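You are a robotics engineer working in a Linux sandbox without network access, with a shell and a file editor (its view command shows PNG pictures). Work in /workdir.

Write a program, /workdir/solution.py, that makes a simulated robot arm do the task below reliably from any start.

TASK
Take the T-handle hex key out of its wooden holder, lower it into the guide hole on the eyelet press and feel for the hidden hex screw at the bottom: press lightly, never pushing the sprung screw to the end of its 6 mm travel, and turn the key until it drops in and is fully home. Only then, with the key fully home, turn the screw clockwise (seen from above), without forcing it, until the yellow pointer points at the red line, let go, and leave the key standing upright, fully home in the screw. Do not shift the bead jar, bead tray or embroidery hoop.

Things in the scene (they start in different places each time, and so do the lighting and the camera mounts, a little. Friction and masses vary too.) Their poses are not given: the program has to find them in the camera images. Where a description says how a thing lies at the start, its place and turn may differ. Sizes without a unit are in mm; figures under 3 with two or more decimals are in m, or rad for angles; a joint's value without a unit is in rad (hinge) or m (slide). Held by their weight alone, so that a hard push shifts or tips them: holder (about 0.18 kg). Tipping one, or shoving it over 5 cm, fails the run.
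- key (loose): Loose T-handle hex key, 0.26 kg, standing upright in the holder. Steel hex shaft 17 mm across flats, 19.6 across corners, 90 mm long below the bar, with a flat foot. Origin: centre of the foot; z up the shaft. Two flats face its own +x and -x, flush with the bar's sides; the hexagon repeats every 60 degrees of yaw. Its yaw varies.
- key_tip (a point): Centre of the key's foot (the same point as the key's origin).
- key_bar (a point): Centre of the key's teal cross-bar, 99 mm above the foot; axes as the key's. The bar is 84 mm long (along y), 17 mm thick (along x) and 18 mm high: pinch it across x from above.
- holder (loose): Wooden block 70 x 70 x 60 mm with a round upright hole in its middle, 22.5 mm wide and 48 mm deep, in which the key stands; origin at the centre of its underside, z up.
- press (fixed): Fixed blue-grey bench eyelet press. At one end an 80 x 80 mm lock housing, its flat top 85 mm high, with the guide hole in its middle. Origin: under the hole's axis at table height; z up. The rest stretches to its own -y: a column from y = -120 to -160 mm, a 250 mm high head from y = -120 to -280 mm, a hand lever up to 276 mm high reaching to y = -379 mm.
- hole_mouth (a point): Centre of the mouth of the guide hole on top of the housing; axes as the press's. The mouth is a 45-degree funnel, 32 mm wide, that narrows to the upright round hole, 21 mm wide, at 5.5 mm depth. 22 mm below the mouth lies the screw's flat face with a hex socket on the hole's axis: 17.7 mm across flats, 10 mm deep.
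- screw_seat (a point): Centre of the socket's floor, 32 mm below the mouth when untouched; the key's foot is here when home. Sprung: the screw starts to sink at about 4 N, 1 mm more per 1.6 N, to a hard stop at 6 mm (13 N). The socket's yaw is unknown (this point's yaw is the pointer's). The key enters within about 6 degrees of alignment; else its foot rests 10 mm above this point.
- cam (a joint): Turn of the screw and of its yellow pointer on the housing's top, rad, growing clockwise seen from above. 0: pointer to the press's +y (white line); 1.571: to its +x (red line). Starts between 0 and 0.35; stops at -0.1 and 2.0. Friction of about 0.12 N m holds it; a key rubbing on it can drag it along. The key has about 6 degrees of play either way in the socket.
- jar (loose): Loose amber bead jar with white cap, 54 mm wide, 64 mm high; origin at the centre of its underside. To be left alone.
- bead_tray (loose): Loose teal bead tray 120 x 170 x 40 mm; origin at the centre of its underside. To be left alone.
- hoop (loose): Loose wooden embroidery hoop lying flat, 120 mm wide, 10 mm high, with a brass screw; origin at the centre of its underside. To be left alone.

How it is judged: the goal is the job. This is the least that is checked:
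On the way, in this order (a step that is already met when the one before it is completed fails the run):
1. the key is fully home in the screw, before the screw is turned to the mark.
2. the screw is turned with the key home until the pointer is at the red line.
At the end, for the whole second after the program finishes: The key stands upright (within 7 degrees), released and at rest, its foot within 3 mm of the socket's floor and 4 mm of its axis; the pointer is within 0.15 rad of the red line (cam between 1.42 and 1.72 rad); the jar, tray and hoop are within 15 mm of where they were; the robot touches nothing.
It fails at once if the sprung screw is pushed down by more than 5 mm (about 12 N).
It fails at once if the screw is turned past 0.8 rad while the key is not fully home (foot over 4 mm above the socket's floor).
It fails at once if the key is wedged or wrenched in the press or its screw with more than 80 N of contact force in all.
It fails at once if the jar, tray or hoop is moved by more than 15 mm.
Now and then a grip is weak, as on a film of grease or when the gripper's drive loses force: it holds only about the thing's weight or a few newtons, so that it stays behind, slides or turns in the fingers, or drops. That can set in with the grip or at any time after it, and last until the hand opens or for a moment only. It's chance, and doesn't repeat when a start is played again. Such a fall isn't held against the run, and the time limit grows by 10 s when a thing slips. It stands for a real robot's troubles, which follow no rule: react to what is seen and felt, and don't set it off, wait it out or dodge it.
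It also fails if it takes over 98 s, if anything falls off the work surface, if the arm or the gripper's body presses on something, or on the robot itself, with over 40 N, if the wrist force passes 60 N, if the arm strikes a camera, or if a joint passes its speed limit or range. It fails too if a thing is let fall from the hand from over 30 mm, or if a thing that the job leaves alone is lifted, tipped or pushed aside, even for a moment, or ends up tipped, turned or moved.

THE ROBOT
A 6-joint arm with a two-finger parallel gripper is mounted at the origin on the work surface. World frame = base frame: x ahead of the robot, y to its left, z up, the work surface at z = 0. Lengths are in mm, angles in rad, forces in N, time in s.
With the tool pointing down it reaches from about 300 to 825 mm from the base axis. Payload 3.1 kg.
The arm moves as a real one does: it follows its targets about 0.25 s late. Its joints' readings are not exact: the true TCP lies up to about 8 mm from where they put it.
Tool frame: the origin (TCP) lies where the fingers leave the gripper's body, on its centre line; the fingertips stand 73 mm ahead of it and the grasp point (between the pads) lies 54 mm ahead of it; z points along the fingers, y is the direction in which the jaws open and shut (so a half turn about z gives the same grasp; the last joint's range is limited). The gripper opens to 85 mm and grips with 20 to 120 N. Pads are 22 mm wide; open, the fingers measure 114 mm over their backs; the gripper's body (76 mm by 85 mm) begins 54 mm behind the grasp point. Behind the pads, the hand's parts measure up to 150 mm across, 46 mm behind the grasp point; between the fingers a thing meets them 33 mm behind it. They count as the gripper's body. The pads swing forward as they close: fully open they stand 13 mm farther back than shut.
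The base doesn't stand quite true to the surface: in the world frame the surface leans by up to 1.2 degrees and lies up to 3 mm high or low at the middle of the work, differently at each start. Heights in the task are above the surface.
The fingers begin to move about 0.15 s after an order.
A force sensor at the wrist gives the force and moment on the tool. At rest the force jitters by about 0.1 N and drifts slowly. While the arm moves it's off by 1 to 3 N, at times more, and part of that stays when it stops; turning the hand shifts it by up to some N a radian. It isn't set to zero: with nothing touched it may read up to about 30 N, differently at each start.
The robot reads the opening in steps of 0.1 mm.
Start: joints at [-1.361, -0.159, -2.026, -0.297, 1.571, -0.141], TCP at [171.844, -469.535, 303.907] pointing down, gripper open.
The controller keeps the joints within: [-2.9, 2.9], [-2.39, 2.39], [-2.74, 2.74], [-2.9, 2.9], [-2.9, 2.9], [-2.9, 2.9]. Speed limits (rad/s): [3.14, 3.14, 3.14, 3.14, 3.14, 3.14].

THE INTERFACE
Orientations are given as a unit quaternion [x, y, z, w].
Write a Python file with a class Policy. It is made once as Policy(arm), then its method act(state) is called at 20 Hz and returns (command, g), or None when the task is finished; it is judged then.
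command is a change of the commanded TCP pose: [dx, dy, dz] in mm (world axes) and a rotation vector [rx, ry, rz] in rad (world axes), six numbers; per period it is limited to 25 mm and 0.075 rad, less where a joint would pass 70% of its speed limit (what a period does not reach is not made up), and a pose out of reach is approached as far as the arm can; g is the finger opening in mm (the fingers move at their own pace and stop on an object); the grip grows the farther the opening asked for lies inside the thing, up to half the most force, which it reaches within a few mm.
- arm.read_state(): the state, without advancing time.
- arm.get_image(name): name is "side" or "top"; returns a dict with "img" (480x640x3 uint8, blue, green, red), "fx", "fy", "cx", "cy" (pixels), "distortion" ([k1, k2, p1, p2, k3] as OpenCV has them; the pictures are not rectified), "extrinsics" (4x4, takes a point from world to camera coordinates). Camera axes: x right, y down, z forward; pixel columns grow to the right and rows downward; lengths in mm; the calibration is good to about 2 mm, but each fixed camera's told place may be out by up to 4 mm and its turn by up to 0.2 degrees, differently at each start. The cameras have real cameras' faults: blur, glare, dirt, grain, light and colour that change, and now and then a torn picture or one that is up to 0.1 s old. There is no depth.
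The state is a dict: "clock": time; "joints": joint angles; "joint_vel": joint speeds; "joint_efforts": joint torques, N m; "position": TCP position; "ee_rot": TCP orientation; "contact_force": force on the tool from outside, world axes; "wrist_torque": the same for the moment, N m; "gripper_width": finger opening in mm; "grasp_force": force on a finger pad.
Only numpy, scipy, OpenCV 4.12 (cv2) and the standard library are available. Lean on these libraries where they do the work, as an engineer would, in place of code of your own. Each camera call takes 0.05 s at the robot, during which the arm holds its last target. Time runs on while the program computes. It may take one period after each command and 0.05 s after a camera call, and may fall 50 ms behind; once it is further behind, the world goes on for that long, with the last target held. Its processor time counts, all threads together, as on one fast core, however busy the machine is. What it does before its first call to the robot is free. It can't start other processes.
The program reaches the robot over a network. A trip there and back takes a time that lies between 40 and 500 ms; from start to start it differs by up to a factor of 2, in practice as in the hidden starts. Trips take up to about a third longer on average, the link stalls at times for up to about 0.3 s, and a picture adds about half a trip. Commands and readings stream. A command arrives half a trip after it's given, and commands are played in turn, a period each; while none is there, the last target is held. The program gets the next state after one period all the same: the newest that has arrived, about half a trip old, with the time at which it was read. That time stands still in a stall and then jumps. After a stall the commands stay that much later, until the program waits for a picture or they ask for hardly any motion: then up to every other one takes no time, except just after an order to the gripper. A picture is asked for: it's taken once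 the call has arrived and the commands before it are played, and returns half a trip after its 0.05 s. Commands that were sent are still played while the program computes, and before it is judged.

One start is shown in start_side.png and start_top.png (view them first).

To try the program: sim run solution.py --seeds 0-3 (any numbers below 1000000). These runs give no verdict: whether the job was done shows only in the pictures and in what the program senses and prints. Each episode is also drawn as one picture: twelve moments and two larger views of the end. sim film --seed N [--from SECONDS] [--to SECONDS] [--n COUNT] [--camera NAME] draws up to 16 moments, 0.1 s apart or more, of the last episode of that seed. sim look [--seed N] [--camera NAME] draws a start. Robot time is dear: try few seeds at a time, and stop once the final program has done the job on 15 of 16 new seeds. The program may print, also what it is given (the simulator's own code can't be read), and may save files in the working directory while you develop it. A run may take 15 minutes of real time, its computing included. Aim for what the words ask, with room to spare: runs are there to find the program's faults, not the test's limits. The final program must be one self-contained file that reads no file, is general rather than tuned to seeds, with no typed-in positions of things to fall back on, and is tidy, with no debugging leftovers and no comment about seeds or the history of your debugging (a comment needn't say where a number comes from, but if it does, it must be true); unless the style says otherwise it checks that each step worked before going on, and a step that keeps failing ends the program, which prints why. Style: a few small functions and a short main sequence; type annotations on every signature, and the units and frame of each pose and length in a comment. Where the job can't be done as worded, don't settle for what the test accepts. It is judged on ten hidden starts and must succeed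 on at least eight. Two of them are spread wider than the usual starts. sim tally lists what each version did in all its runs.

View /workdir/start_side.png

View /workdir/start_top.png

```bash
cd /workdir; ls -la; sim --help; sim run --help; sim look --help; sim film --help; nproc; python3 -V
```

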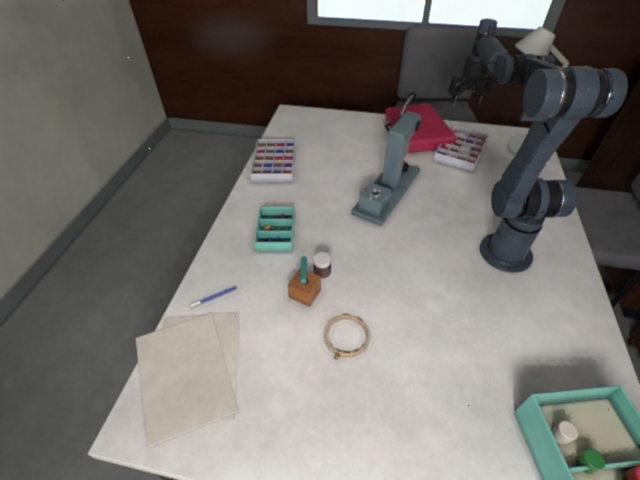

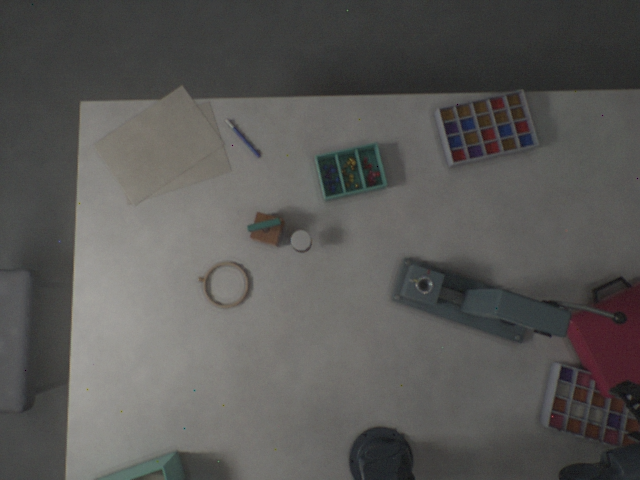

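```text
total 696
drwxr-xr-x  3 agent agent   4096 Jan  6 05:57 .
drwxr-xr-x 23 root  root    4096 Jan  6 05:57 ..
drwxr-xr-x  2 agent agent   4096 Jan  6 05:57 pics
-rw-r--r--  1 agent agent 309161 Jan  1  1970 start_side.png
-rw-r--r--  1 agent agent 386125 Jan  1  1970 start_top.png
usage: sim [-h] {run,look,film,tally} ...

positional arguments:
  {run,look,film,tally}

options:
  -h, --help            show this help message and exit
usage: sim run [-h] [--seeds SEEDS] [--film] program

positional arguments:
  program

options:
  -h, --help     show this help message and exit
  --seeds SEEDS
  --film
usage: sim look [-h] [--seed SEED] [--camera CAMERA]

options:
  -h, --help       show this help message and exit
  --seed SEED
  --camera CAMERA
usage: sim film [-h] [--seed SEED] [--from START] [--to STOP] [--n N]
                [--camera CAMERA]

options:
  -h, --help       show this help message and exit
  --seed SEED
  --from START
  --to STOP
  --n N
  --camera CAMERA
4
Python 3.13.15
```

```bash
cd /workdir; mkdir -p d; cat > probe.py <<'E'
import numpy as np, pickle, time, os, glob
class Policy:
    def __init__(s, arm):
        s.arm=arm
    def act(s, st):
        out={'st':st,'im':[]}
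        for i in range(3):
            for n in ('top','side'):
                out['im'].append((n,s.arm.get_image(n)))
        print(st, s.arm.read_state()['clock'])
        for n,d in out['im'][:2]:
            print(n,{k:v for k,v in d.items() if k!='img'})
        k=len(glob.glob('/workdir/d/p_*'))
        pickle.dump(out,open('/workdir/d/p_%d.pk'%time.time_ns(),'wb'))
        return None
E
time sim run probe.py --seeds 0-1; ls d pics; sim look --seed 2; sim tally
```

```text
seed 0: ran (2.53 s)
  peaks (forces smoothed over 0.04 s; joint_speed as a share of its limit): {'wrist_N': 0.06, 'joint_speed': 0.0}
  printed:
    {'clock': 0.0, 'joints': array([-1.35948096, -0.15849602, -2.03289354, -0.28928055,  1.57399263,
           -0.14101309]), 'joint_vel': array([ 3.01086847e-04, -1.11756378e-03, -4.79341793e-04, -1.88932647e-04,
           -7.53125801e-04,  4.97686165e-05]), 'joint_efforts': array([-6.78309723e-02, -2.33542950e+01,  1.82663498e+01, -4.44210274e+00,
           -4.25003474e-03,  4.95702910e-03]), 'position': array([ 172.42888049, -466.24078673,  298.6425305 ]), 'ee_rot': array([ 0.82005801, -0.57223337, -0.00414825, -0.00605105]), 'contact_force': array([ 2.39837239,  4.61470085, -7.72994447]), 'wrist_torque': array([ 0.15035875, -0.00881207,  0.04243661]), 'grasp_force': 0.0, 'gripper_width': 85.36200000000001} 1.1833
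    top {'fx': 455.19999999999993, 'fy': 455.19999999999993, 'cx': 319.5, 'cy': 239.5, 'distortion': array([-0.,  0.,  0.,  0.,  0.]), 'extrinsics': array([[-5.89633581e-03, -9.99941309e-01, -9.08906062e-03,
             1.34074398e+02],
           [-9.87947295e-01,  7.23105892e-03, -1.54621646e-01,
             5.83311725e+02],
           [ 1.54678295e-01,  8.06781170e-03, -9.87931949e-01,
             1.14334268e+03],
           [ 0.00000000e+00,  0.00000000e+00,  0.00000000e+00,
             1.00000000e+00]])}
    side {'fx': 392.58, 'fy': 392.03, 'cx': 317.79, 'cy': 239.69, 'distortion': array([-0.05533,  0.06123, -0.00026,  0.00124, -0.02078]), 'extrinsics': array([[-9.75664464e-01, -2.18962722e-01,  1.15836145e-02,
             5.92237735e+02],
           [-1.67493611e-01,  7.10149440e-01, -6.83837454e-01,
             6.73982729e+01],
           [ 1.41508813e-01, -6.69136084e-01, -7.29542430e-01,
             1.21628527e+03],
           [ 0.00000000e+00,  0.00000000e+00,  0.00000000e+00,
             1.00000000e+00]])}
seed 1: ran (2.48 s)
  peaks (forces smoothed over 0.04 s; joint_speed as a share of its limit): {'wrist_N': 0.13, 'joint_speed': 0.0}
  printed:
    {'clock': 0.0, 'joints': array([-1.36556362, -0.1584914 , -2.03290789, -0.28928049,  1.56880308,
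           -0.14099685]), 'joint_vel': array([-0.001094  , -0.00084955, -0.00087851, -0.00054239,  0.00064949,
            0.00064797]), 'joint_efforts': array([ 2.58639417e-01, -2.35905838e+01,  1.82411260e+01, -4.43549586e+00,
            2.36011251e-02,  1.17768023e-02]), 'position': array([ 168.77654974, -467.44659143,  298.63191981]), 'ee_rot': array([ 0.81832047, -0.57471663, -0.00591169, -0.00417741]), 'contact_force': array([ 0.68859479, -4.39574329, -1.99317397]), 'wrist_torque': array([0.01992   , 0.00446538, 0.01189952]), 'grasp_force': 0.0, 'gripper_width': 85.36200000000001} 1.1333
    top {'fx': 455.19999999999993, 'fy': 455.19999999999993, 'cx': 319.5, 'cy': 239.5, 'distortion': array([-0.,  0.,  0.,  0.,  0.]), 'extrinsics': array([[-2.03492172e-02, -9.99792930e-01, -8.08983045e-05,
             1.53379918e+02],
           [-9.89056570e-01,  2.01425216e-02, -1.46155327e-01,
             5.79011984e+02],
           [ 1.46126692e-01, -2.89413349e-03, -9.89261651e-01,
             1.17242343e+03],
           [ 0.00000000e+00,  0.00000000e+00,  0.00000000e+00,
             1.00000000e+00]])}
    side {'fx': 392.58, 'fy': 392.03, 'cx': 317.79, 'cy': 239.69, 'distortion': array([-0.05533,  0.06123, -0.00026,  0.00124, -0.02078]), 'extrinsics': array([[-9.82647233e-01, -1.85479459e-01,  1.33612464e-03,
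             5.93514514e+02],
           [-1.35987661e-01,  7.15509600e-01, -6.85239643e-01,
             3.77610588e+01],
           [ 1.26141868e-01, -6.73530536e-01, -7.28316447e-01,
             1.24533779e+03],
           [ 0.00000000e+00,  0.00000000e+00,  0.00000000e+00,
             1.00000000e+00]])}
2 run
d:
p_1799215058101386491.pk
p_1799215058107284939.pk

pics:
picture: /workdir/pics/look_1.png
version 1, probe.py: 2 runs, on seeds 0-1; peak wrist force 0 N, highest fall 0 mm, largest shift of a thing to be left alone 0 mm
The program as it stands hasn't run.

real	0m8.446s
user	0m0.038s
sys	0m0.004s
```

View /workdir/pics/look_1.png

```bash
cd /workdir; sim run probe.py --seeds 2-11 | grep -E "^seed|} [0-9]" | cut -c1-60; ls d pics
cat > v.py <<'E'
import pickle,glob,cv2,numpy as np
fs=sorted(glob.glob('d/p_*'))
for c in (0,1):
    ims=[pickle.load(open(f,'rb'))['im'][c][1]['img'] for f in fs[:12]]
    cv2.imwrite('m%d.png'%c,np.vstack([np.hstack(ims[i:i+3]) for i in range(0,12,3)]))
E
python3 v.py
```

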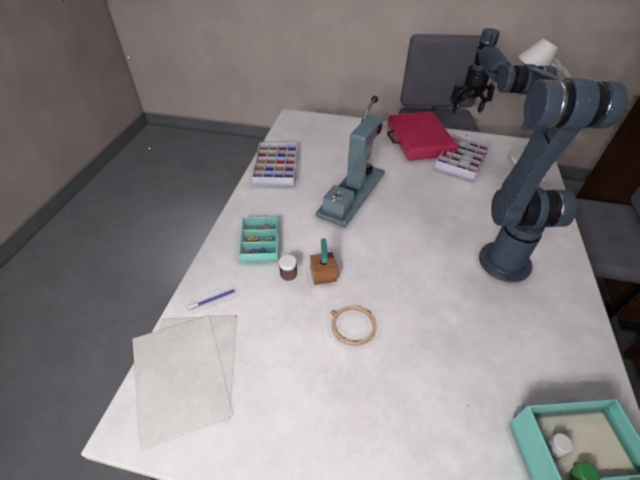

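```text
seed 2: ran (2.42 s)
           -7.49938740e-03, -9.24713472e-03]), 'position': a
seed 3: ran (2.47 s)
           -1.59154715e-02, -1.94805421e-03]), 'position': a
seed 4: ran (2.39 s)
           -8.49505506e-04, -6.96612781e-03]), 'position': a
seed 5: ran (2.15 s)
           -1.91381225e-02,  5.76315063e-03]), 'position': a
seed 6: ran (2.2 s)
            2.13171640e-02,  5.55844381e-03]), 'position': a
seed 7: ran (2.62 s)
           -2.33993696e-02, -1.77186796e-02]), 'position': a
seed 8: ran (2.29 s)
           -8.74091873e-03, -4.56833960e-03]), 'position': a
seed 9: ran (2.47 s)
           -3.69350234e-03,  1.65688745e-02]), 'position': a
seed 10: ran (2.43 s)
            2.54084450e-02,  4.74165141e-04]), 'position': a
seed 11: ran (2.55 s)
           -2.58439794e-03, -2.67905456e-02]), 'position': a
d:
p_1799215058101386491.pk
p_1799215058107284939.pk
p_1799215080529765782.pk
p_1799215081163653824.pk
p_1799215081880303738.pk
p_1799215082057542334.pk
p_1799215088465459996.pk
p_1799215089891004097.pk
p_1799215089898579541.pk
p_1799215090103553303.pk
p_1799215096463344290.pk
p_1799215096867315195.pk

pics:
look_1.png
```

View /workdir/m0.png

View /workdir/m1.png

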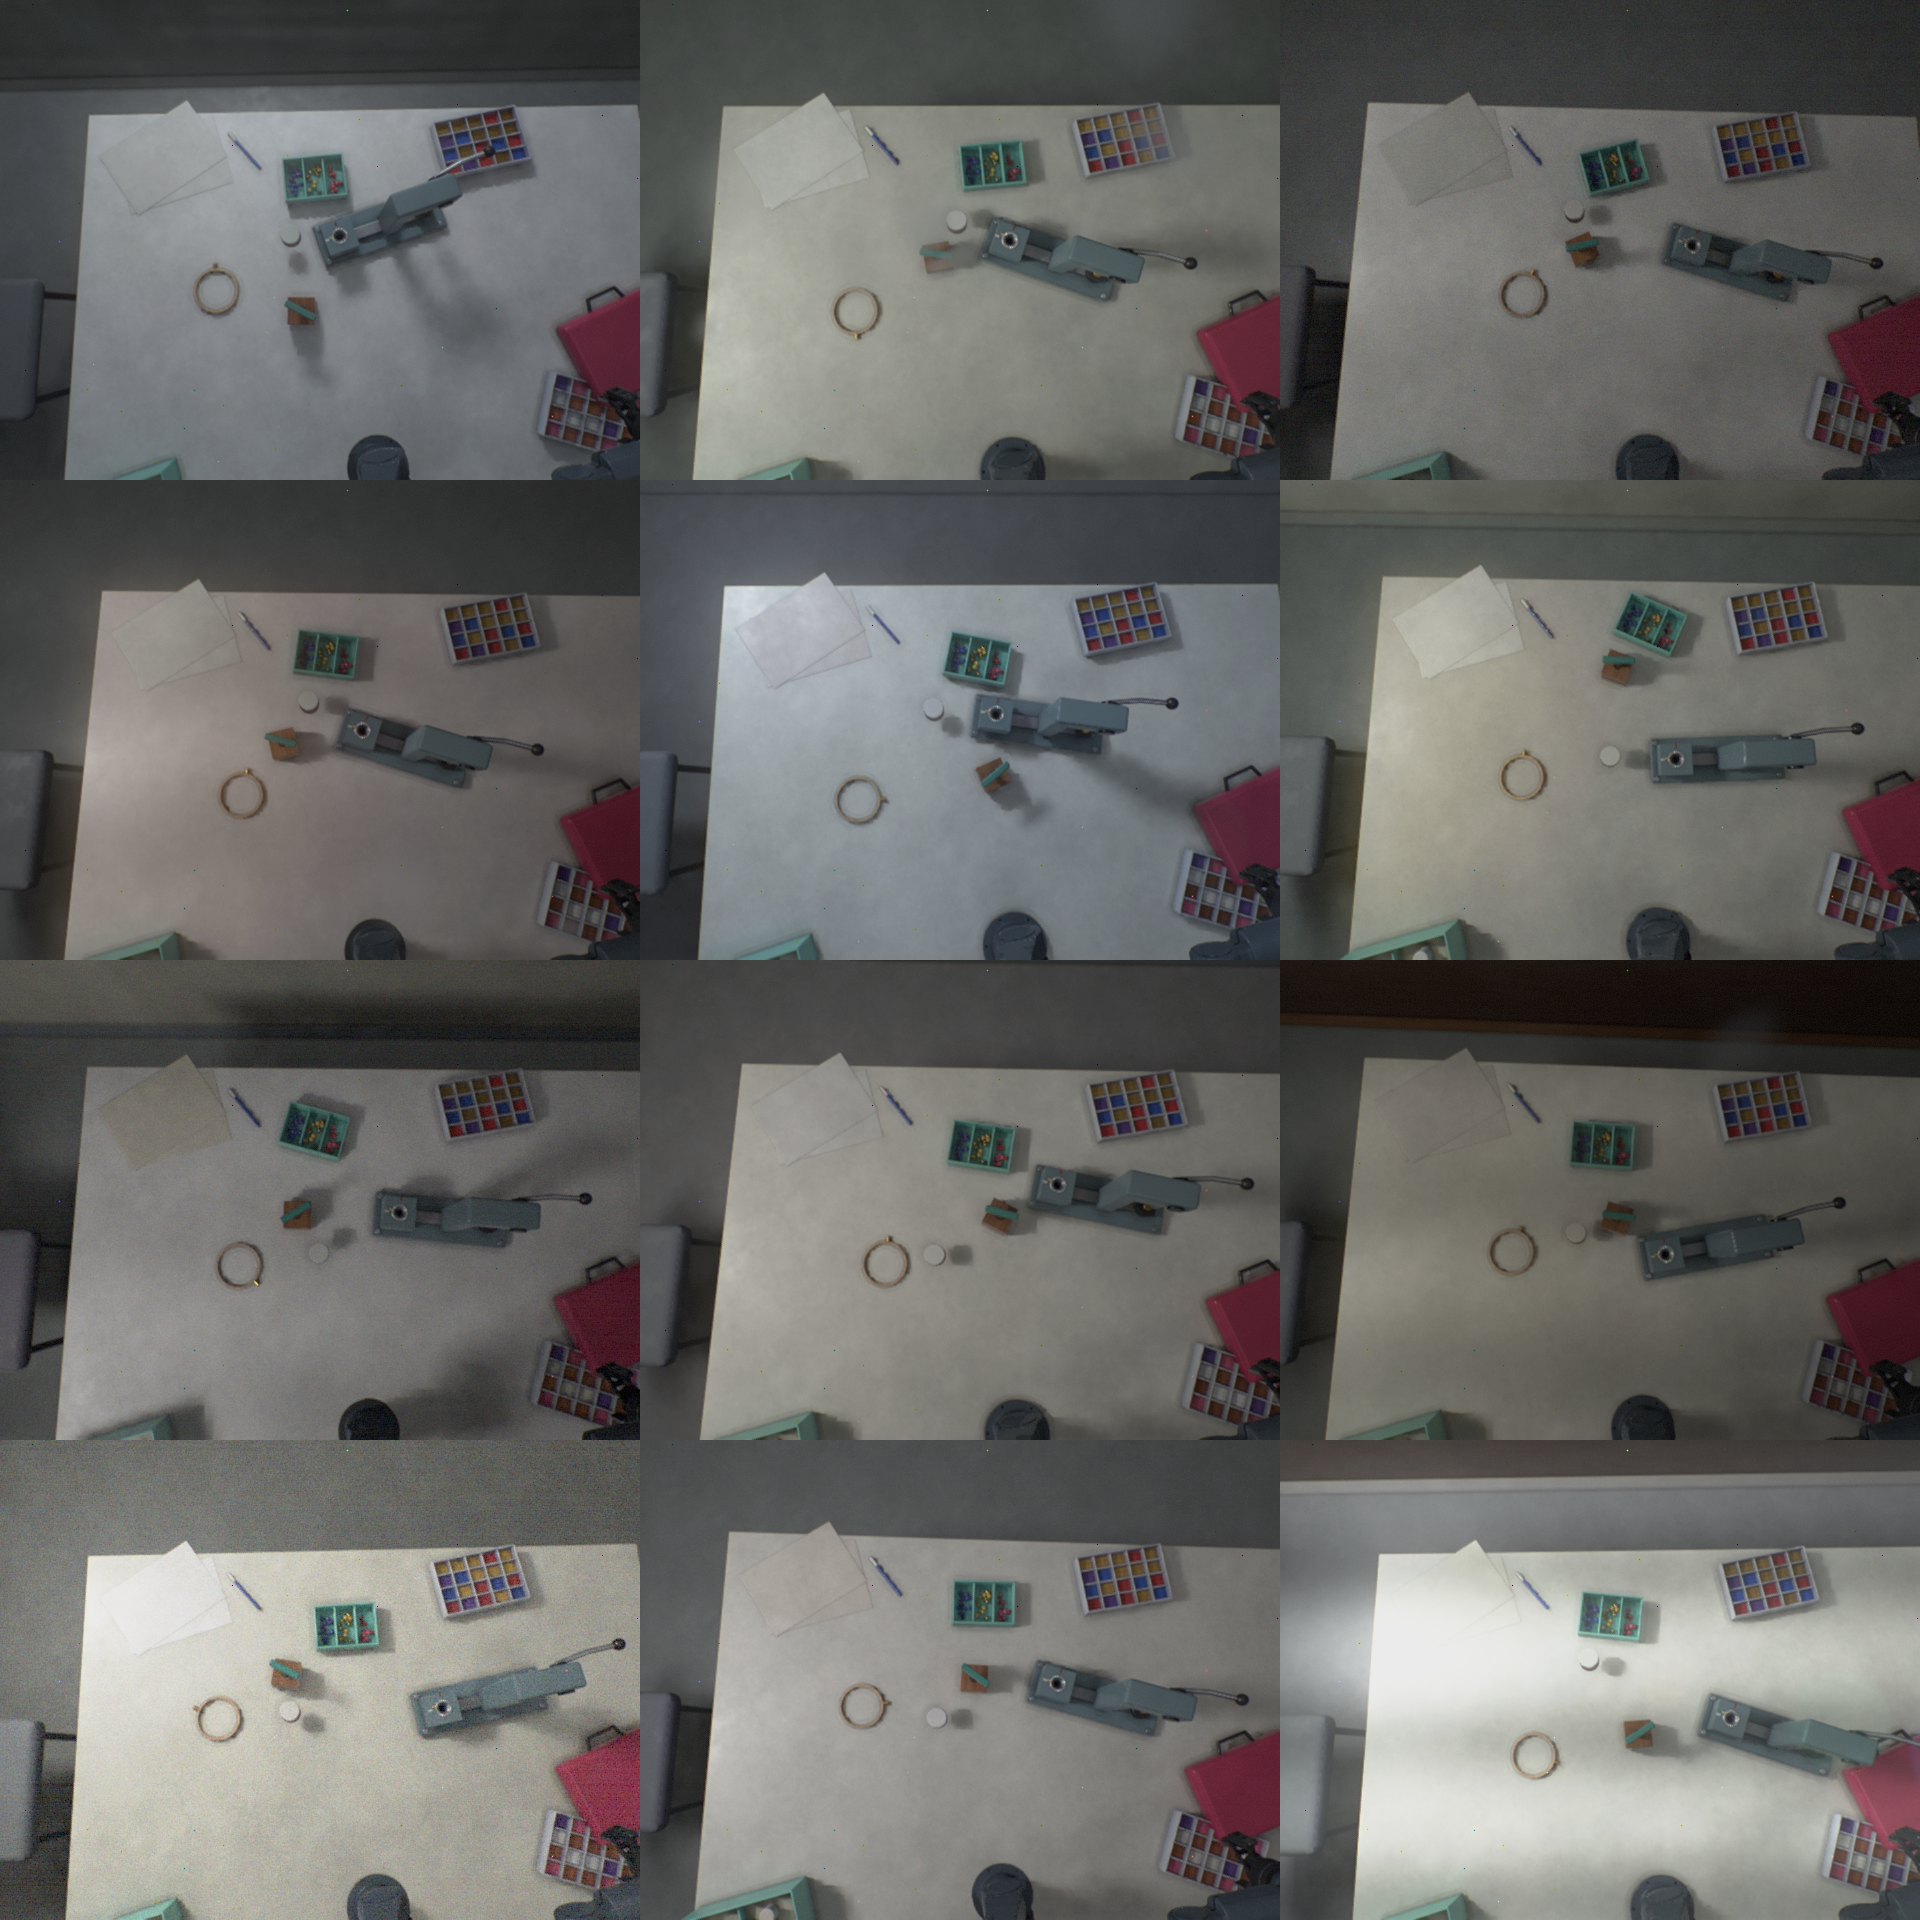

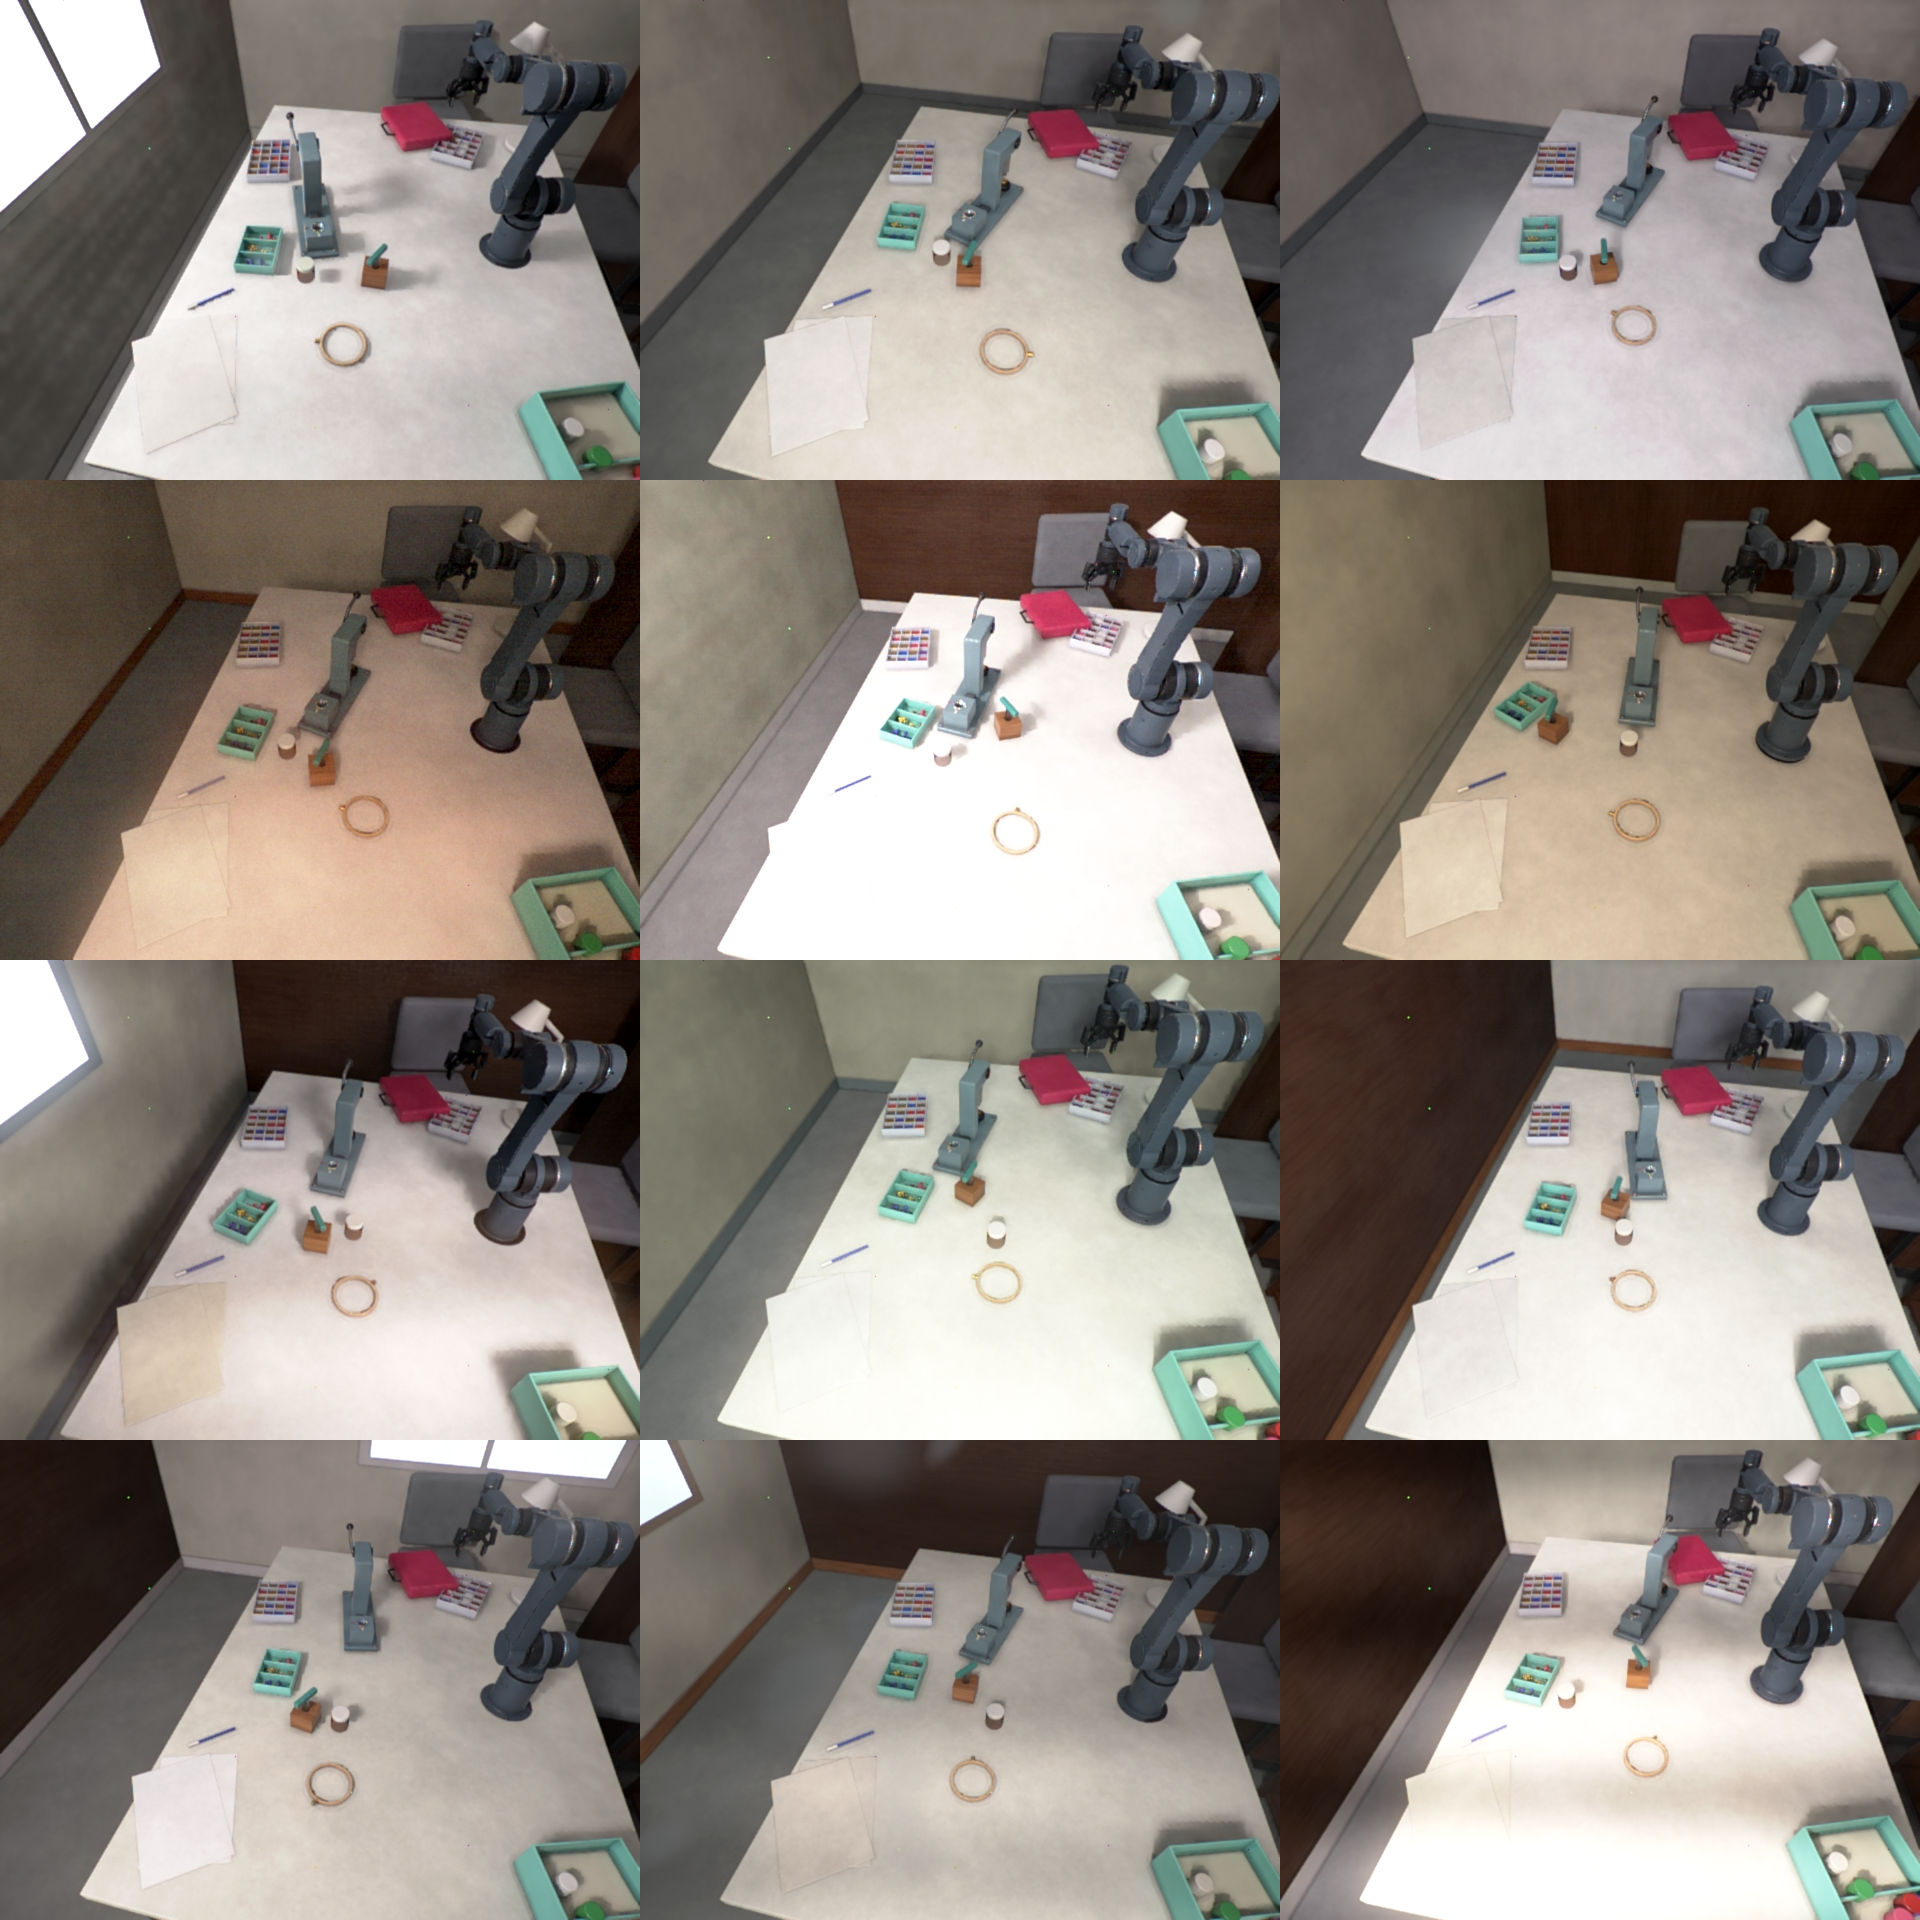

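```bash
cd /workdir; cat > v.py <<'E'
import pickle,glob,cv2,numpy as np
fs=sorted(glob.glob('d/p_*'))
hp=[(340,235),(369,240),(412,245),(362,250),(356,234),(395,279),(399,252),(417,224),(385,294),(442,268),(418,244),(450,278)]
kp=[(300,309),(296,256),(302,247),(282,261),(355,292),(339,182),(297,252),(361,252),(339,254),(286,230),(335,236),(359,292)]
def proj(d,P):
    E=d['extrinsics'];K=np.array([[d['fx'],0,d['cx']],[0,d['fy'],d['cy']],[0,0,1]])
    return cv2.projectPoints(np.array(P,float).reshape(-1,3),cv2.Rodrigues(E[:3,:3])[0],E[:3,3],K,d['distortion'])[0].reshape(-1,2)
def back(d,p,z):
    E=d['extrinsics'];r=E[:3,:3].T@np.array([(p[0]-d['cx'])/d['fx'],(p[1]-d['cy'])/d['fy'],1]);o=-E[:3,:3].T@E[:3,3]
    return o+r*(z-o[2])/r[2]
for nm,pp,z in(('h',hp,85),('k',kp,108)):
  T=[]
  for f,p in zip(fs,pp):
    D=pickle.load(open(f,'rb'))['im'];P=back(D[0][1],p,z);print(P.round())
    for c in (0,1):
        im=np.mean([D[c+2*i][1]['img'] for i in range(3)],0).astype(np.float32)
        q=proj(D[c][1],P)[0]
        cr=cv2.getRectSubPix(im,(52,52),(float(round(q[0]))+.5,float(round(q[1]))+.5))
        cr=np.clip(cr*230/np.percentile(cr,98),0,255)
        T.append(cv2.resize(cr,None,fx=6,fy=6,interpolation=cv2.INTER_CUBIC))
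  cv2.imwrite('m%s.png'%nm,np.vstack([np.hstack(T[i:i+6]) for i in range(0,24,6)]))
for c in (0,1):
    E=D[c][1]['extrinsics'];print(-E[:3,:3].T@E[:3,3])
E
python3 v.py
```

View /workdir/mh.png

View /workdir/mk.png

```text
[586.  89.  85.]
[576.   5.  85.]
[ 567. -109.   85.]
[557.  43.  85.]
[581.  39.  85.]
[460. -36.  85.]
[554. -72.  85.]
[621. -92.  85.]
[441. -45.  85.]
[ 504. -174.   85.]
[ 553. -125.   85.]
[ 472. -179.   85.]
[400. 193. 108.]
[534. 188. 108.]
[555. 174. 108.]
[524. 246. 108.]
[433.  48. 108.]
[703. 111. 108.]
[549. 186. 108.]
[542.  50. 108.]
[537.  75. 108.]
[608. 223. 108.]
[565.  90. 108.]
[437.  55. 108.]
[ 382.07961863  144.77546171 1246.66024321]
[415.33064765 910.28909163 946.8641645 ]
[ WARN:0@0.252] global loadsave.cpp:1063 imwrite_ Unsupported depth image for selected encoder is fallbacked to CV_8U.
```

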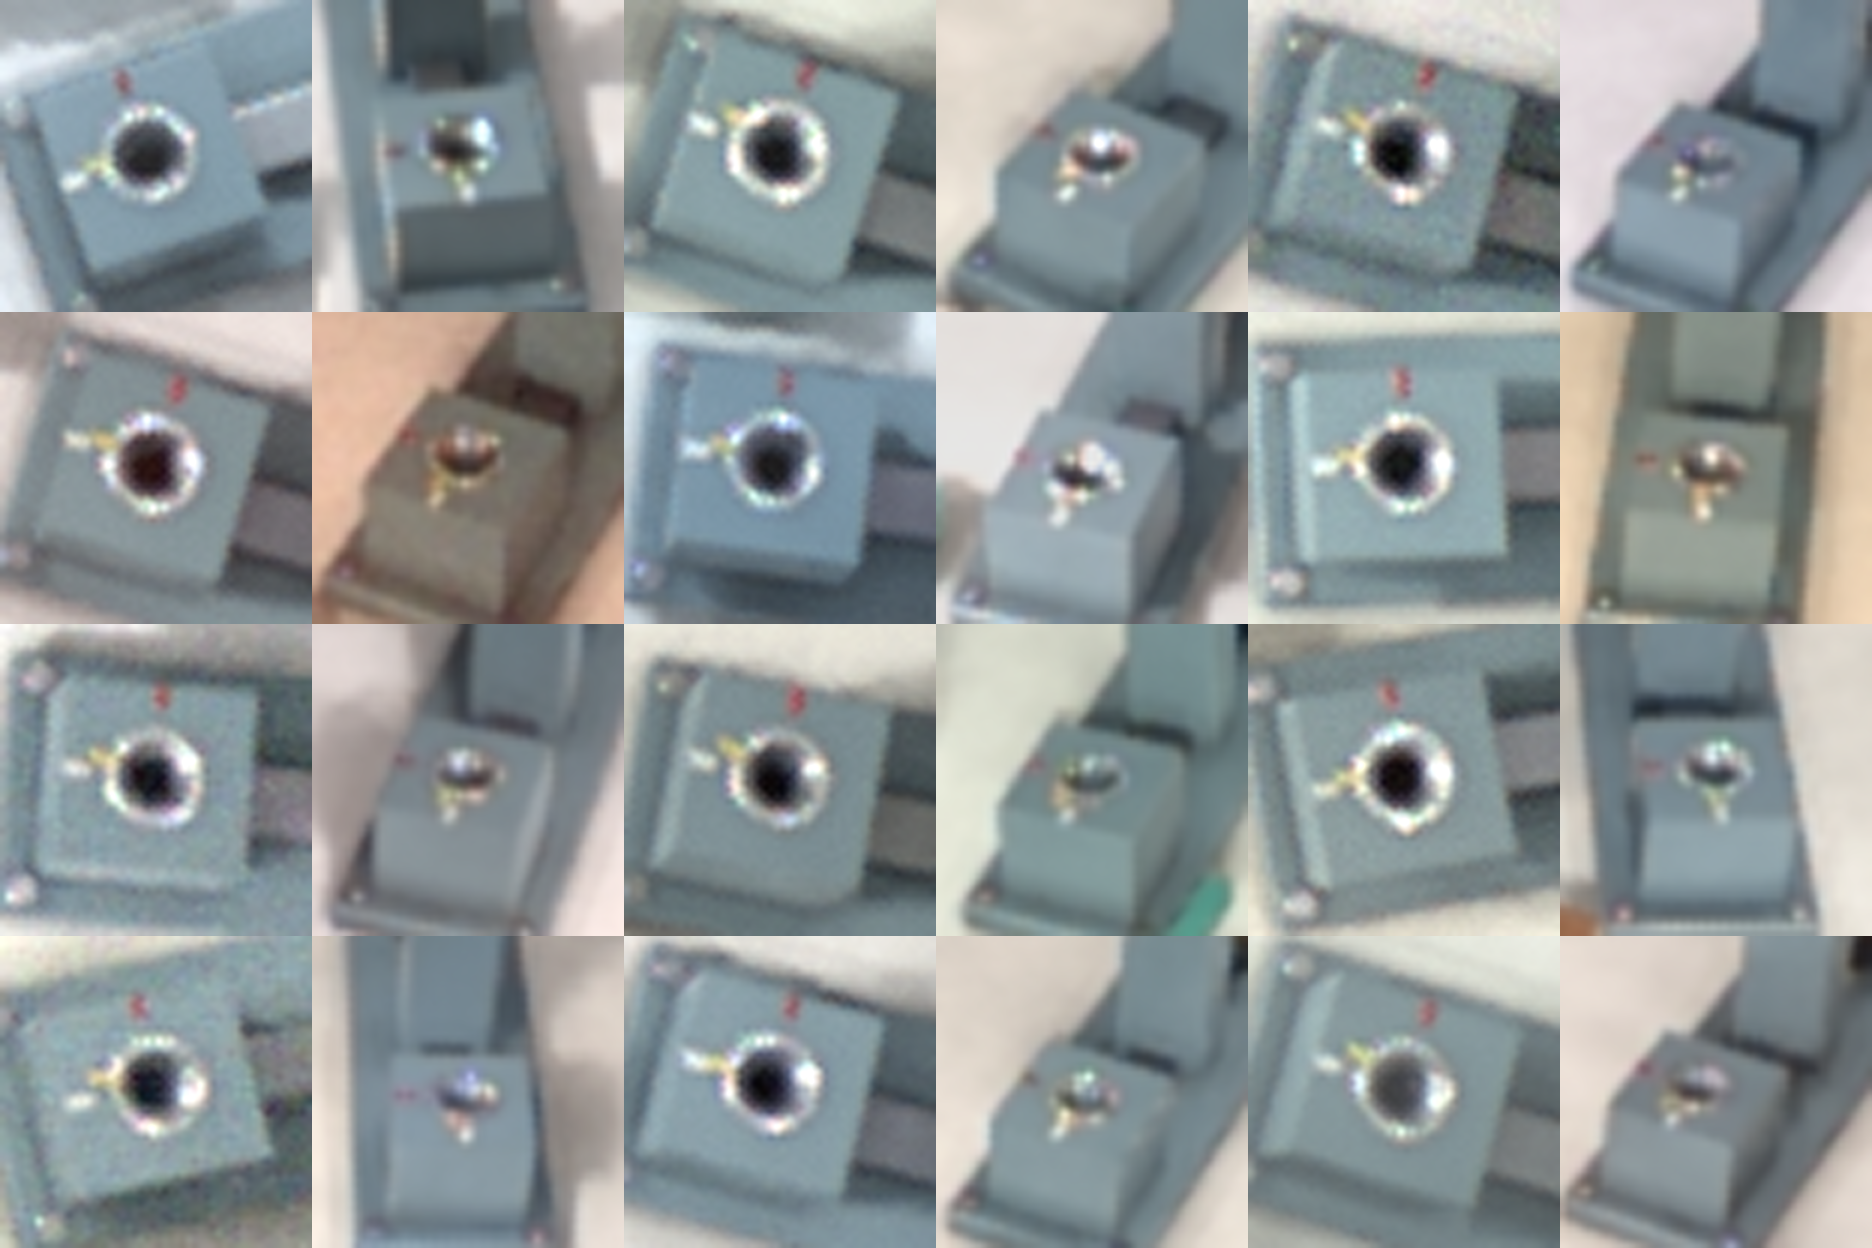

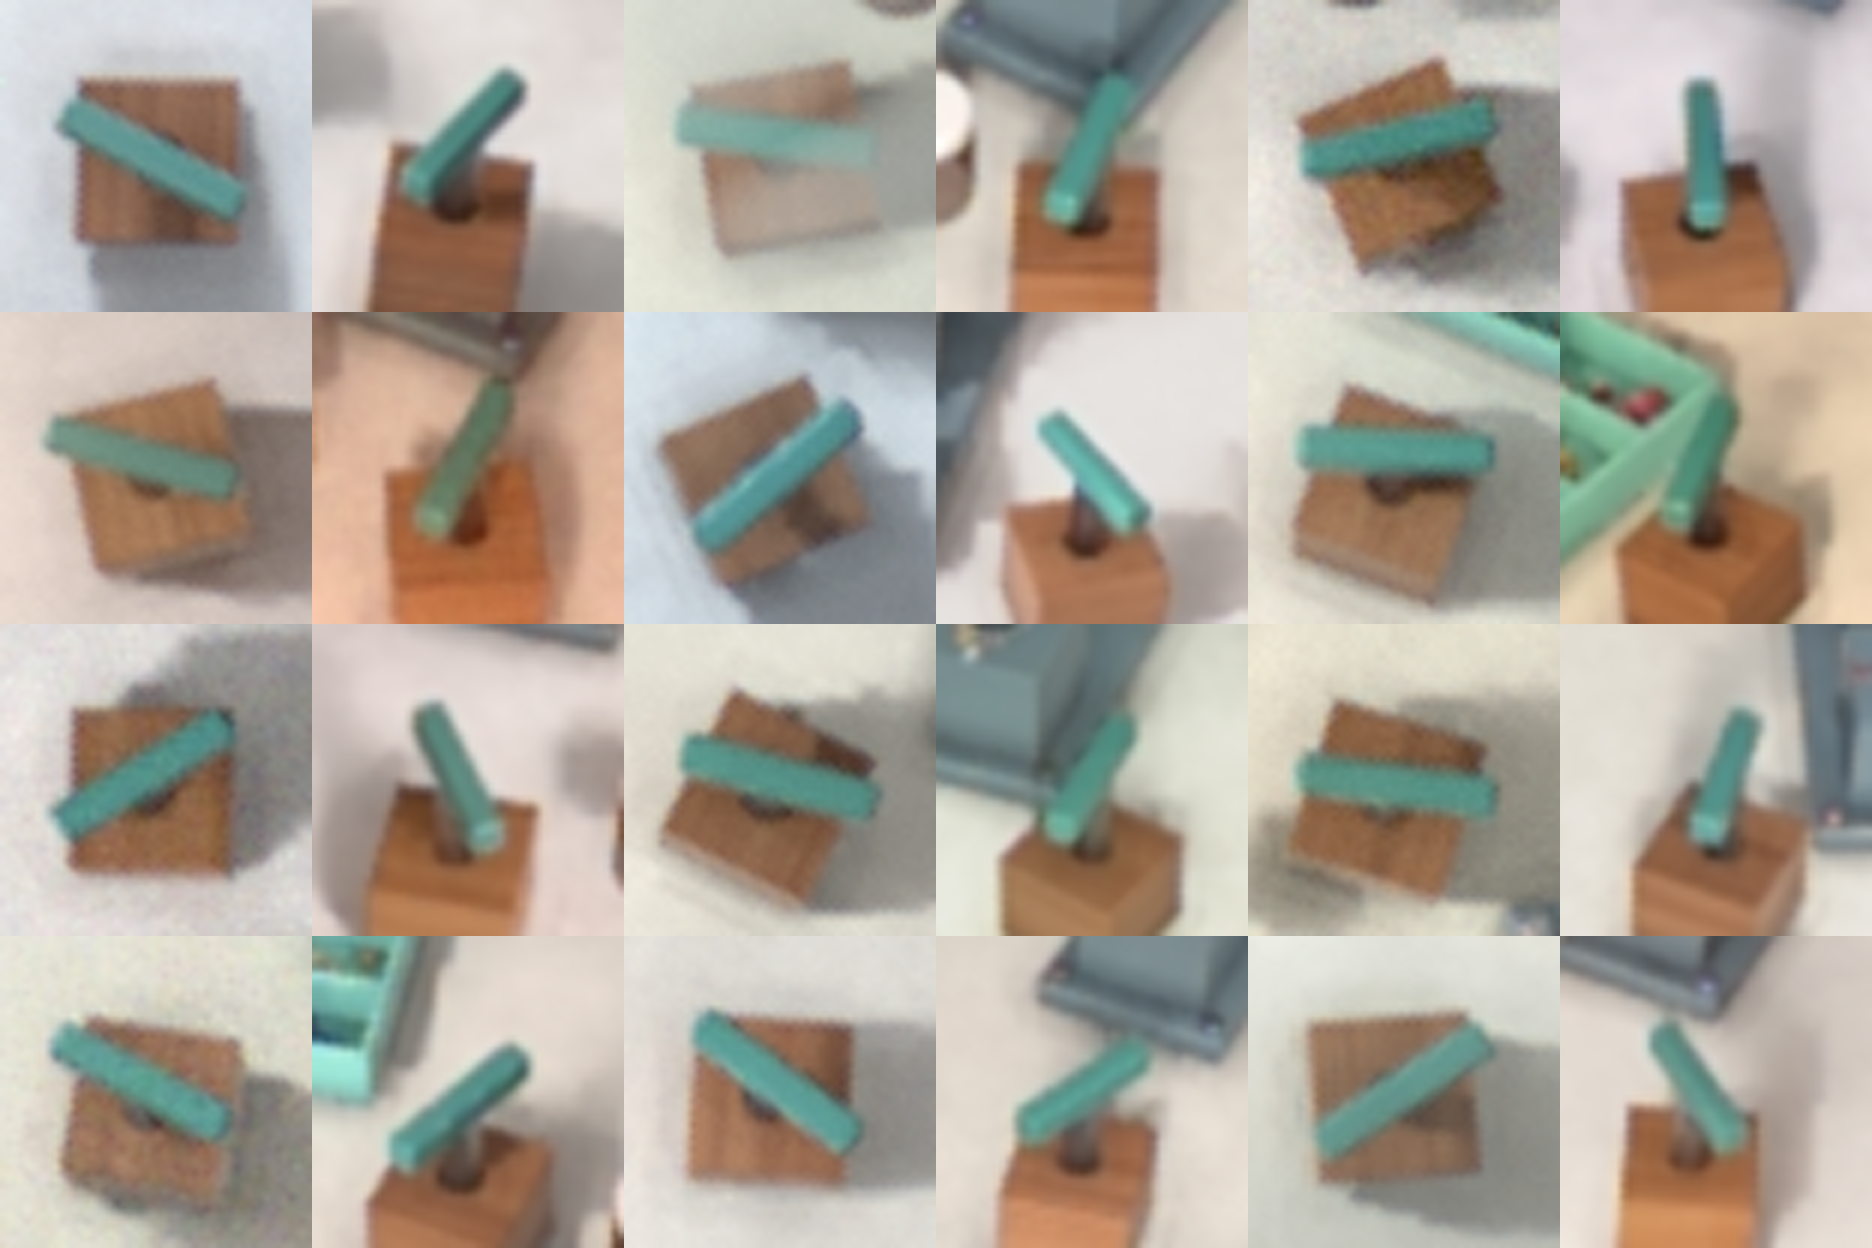

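```bash
cd /workdir; cat > vis.py <<'E'
from __future__ import annotations
import cv2, numpy as np
from scipy.optimize import minimize
from scipy.spatial.transform import Rotation as Rot
cv2.setNumThreads(1)
Vec=np.ndarray
def rz(a):
    c,s=np.cos(a),np.sin(a); return np.array([[c,-s,0],[s,c,0],[0,0,1.]])
class View:
    def __init__(self, shots):
        d=shots[0]; self.d=d
        self.R,self.t=d['extrinsics'][:3,:3],d['extrinsics'][:3,3]
        self.eye=-self.R.T@self.t
        ims=np.array([s['img'] for s in shots],np.float32)
        img=ims.mean(0)
        self.img=img
        tab=self.sample(img,grid(np.array([550,50,0.]),0,np.arange(-250,251,10.),np.arange(-300,301,10.))).reshape(-1,3)
        lum=tab.sum(1); ok=(lum>np.percentile(lum,30))&(tab.max(1)<250)
        white=np.median(tab[ok],0) if ok.sum()>200 else np.median(tab,0)
        self.img=img/white.astype(np.float32)
        b,g,r=cv2.split(self.img)
        self.grey=(b+g+r)/3; self.teal=g-.35*r-.65*b; self.warm=r-b
    def project(self,P):
        d=self.d;k1,k2,p1,p2,k3=d['distortion']
        c=P@self.R.T+self.t; x,y=c[...,0]/c[...,2],c[...,1]/c[...,2]; r=x*x+y*y
        f=1+r*(k1+r*(k2+r*k3))
        return np.stack([d['fx']*(x*f+2*p1*x*y+p2*(r+2*x*x))+d['cx'],d['fy']*(y*f+p1*(r+2*y*y)+2*p2*x*y)+d['cy']],-1)
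    def sample(self,ch,P,mode=cv2.INTER_LINEAR):
        return cv2.remap(ch,self.project(P).astype(np.float32),None,mode,borderMode=cv2.BORDER_REPLICATE)
def grid(o,yaw,xs,ys):
    X,Y=np.meshgrid(xs,ys,indexing='ij')
    return np.stack([X,Y,0*X],-1)@rz(yaw).T+o
XS,YS=np.arange(250,850,2.),np.arange(-400,480,2.)
def mesh(h,st=2.):
    a=np.arange(-h,h+.1,st,dtype=np.float32); return np.meshgrid(a,a,indexing='ij')
def find_bar(top):
    G=grid(np.array([0,0,118.]),0,XS,YS)
    teal,warm=top.sample(top.teal,G),top.sample(top.warm,G)
    X,Y=mesh(56); best=(-9,)
    for yaw in np.arange(0,np.pi,np.pi/18):
        u,v=abs(X*np.cos(yaw)+Y*np.sin(yaw)),abs(-X*np.sin(yaw)+Y*np.cos(yaw))
        m=lambda k:(k/k.sum()).astype(np.float32)
        bar=m((u<42)&(v<8.5)); rim=m((u<54)&(v<20)&~((u<44)&(v<11))); fl=m((u<25)&(v>11)&(v<28))
        a=cv2.filter2D(teal,-1,bar-rim); w=cv2.filter2D(warm,-1,fl-bar)
        s=np.sqrt(np.maximum(a,0)*np.maximum(w,0))
        i=np.unravel_index(s.argmax(),s.shape)
        if s[i]>best[0]: best=(s[i],G[i],yaw)
    return best
def find_hole(top):
    G=grid(np.array([0,0,85.]),0,XS,YS)
    grey=top.sample(top.grey,G); warm=top.sample(top.warm,G)
    X,Y=mesh(36); r=np.hypot(X,Y)
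    T=np.where(r<11,-1.,np.where(r<19,.7,0)).astype(np.float32)
    T=cv2.GaussianBlur(T,(0,0),1)
    s=cv2.matchTemplate(grey,T,cv2.TM_CCOEFF_NORMED)
    i=np.unravel_index(s.argmax(),s.shape); s2=s.copy(); cv2.circle(s2,(int(i[1]),int(i[0])),10,0,-1)
    return s[i],s2.max(),G[i[0]+18,i[1]+18]
def press_yaw(top,h):
    yaws=np.arange(-np.pi,np.pi,np.radians(3))
    xs,ys=np.arange(-40,41,5.),np.arange(-220,-40,5.)
    sc=[(top.sample(top.grey,grid(h,a,xs,ys))+2*top.sample(top.warm,grid(h,a,xs,ys))).mean() for a in yaws]
    a0=yaws[np.argmin(sc)]
    yaws=a0+np.radians(np.arange(-15,15.1,.5))
    sc=[(np.diff(top.sample(top.grey,grid(h,a,np.arange(-85,86,1.5),np.arange(-200,50,3.))).mean(1))**2).sum() for a in yaws]
    return a0,yaws[np.argmax(sc)]
if __name__=='__main__':
    import pickle,glob,time
    A=[];B=[]
    for f in sorted(glob.glob('d/p_*')):
        D=pickle.load(open(f,'rb'))['im'];t=time.process_time()
        top=View([d for n,d in D if n=='top']);side=View([d for n,d in D if n=='side'])
        b=find_bar(top);h=find_hole(top);y=press_yaw(top,h[2])
        print(b,h,np.degrees(y),time.process_time()-t)
        g=grid(h[2],y[1],np.arange(50,-50,-.2),np.arange(50,-50,-.2))
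        A.append(top.sample(top.img,g,cv2.INTER_CUBIC));B.append(side.sample(side.img,g,cv2.INTER_CUBIC))
    M=np.hstack([np.mean(A,0),np.mean(B,0),A[6]])*300
    r=lambda L:np.hstack([cv2.resize(a,(125,125),interpolation=cv2.INTER_AREA) for a in L])*280
    cv2.imwrite('m.png',np.clip(np.vstack([M,r(A),r(B)]),0,255).astype(np.uint8))
E
python3 vis.py
```

View /workdir/m.png

```text
(np.float32(0.17914923), array([398., 194., 118.]), np.float64(1.0471975511965976)) (np.float32(0.67523956), np.float32(0.31402424), array([586.,  92.,  85.])) [ 9.  17.5] 0.45684920100000004
(np.float32(0.112558916), array([758., -26., 118.]), np.float64(0.17453292519943295)) (np.float32(0.7698337), np.float32(0.36643818), array([576.,   6.,  85.])) [-21. -20.] 0.4539210760000001
(np.float32(0.19480059), array([558., 176., 118.]), np.float64(1.7453292519943295)) (np.float32(0.7434654), np.float32(0.3598388), array([ 568., -108.,   85.])) [-18. -17.] 0.44427326700000025
(np.float32(0.16764003), array([524., 248., 118.]), np.float64(1.3962634015954636)) (np.float32(0.74068236), np.float32(0.29940766), array([558.,  44.,  85.])) [-21. -17.] 0.4344387300000001
(np.float32(0.16940911), array([428.,  50., 118.]), np.float64(2.2689280275926285)) (np.float32(0.6934942), np.float32(0.32870254), array([582.,  40.,  85.])) [-18.   -9.5] 0.4490169009999998
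(np.float32(0.17677157), array([706., 114., 118.]), np.float64(1.5707963267948966)) (np.float32(0.7214365), np.float32(0.3896758), array([460., -36.,  85.])) [-5.08888749e-13  3.50000000e+00] 0.4611517039999997
(np.float32(0.19295879), array([548., 190., 118.]), np.float64(2.0943951023931953)) (np.float32(0.7841446), np.float32(0.34767935), array([552., -72.,  85.])) [-6. -5.] 0.4521315890000004
(np.float32(0.17684977), array([540.,  52., 118.]), np.float64(1.3962634015954636)) (np.float32(0.7734568), np.float32(0.3407855), array([620., -92.,  85.])) [-15.  -10.5] 0.4429134330000002
(np.float32(0.17290607), array([532.,  78., 118.]), np.float64(1.3962634015954636)) (np.float32(0.8027749), np.float32(0.3224537), array([440., -46.,  85.])) [12.  11.5] 0.4446341899999995
(np.float32(0.19245262), array([608., 224., 118.]), np.float64(1.0471975511965976)) (np.float32(0.74271274), np.float32(0.38143018), array([ 506., -174.,   85.])) [ 6. 11.] 0.444162983
(np.float32(0.19776638), array([566.,  90., 118.]), np.float64(1.0471975511965976)) (np.float32(0.72970057), np.float32(0.29709947), array([ 554., -120.,   85.])) [-15. -14.] 0.43664533200000033
(np.float32(0.14639245), array([436.,  56., 118.]), np.float64(2.0943951023931953)) (np.float32(0.72361934), np.float32(0.31451666), array([ 472., -178.,   85.])) [-24.  -18.5] 0.43698246200000046
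```

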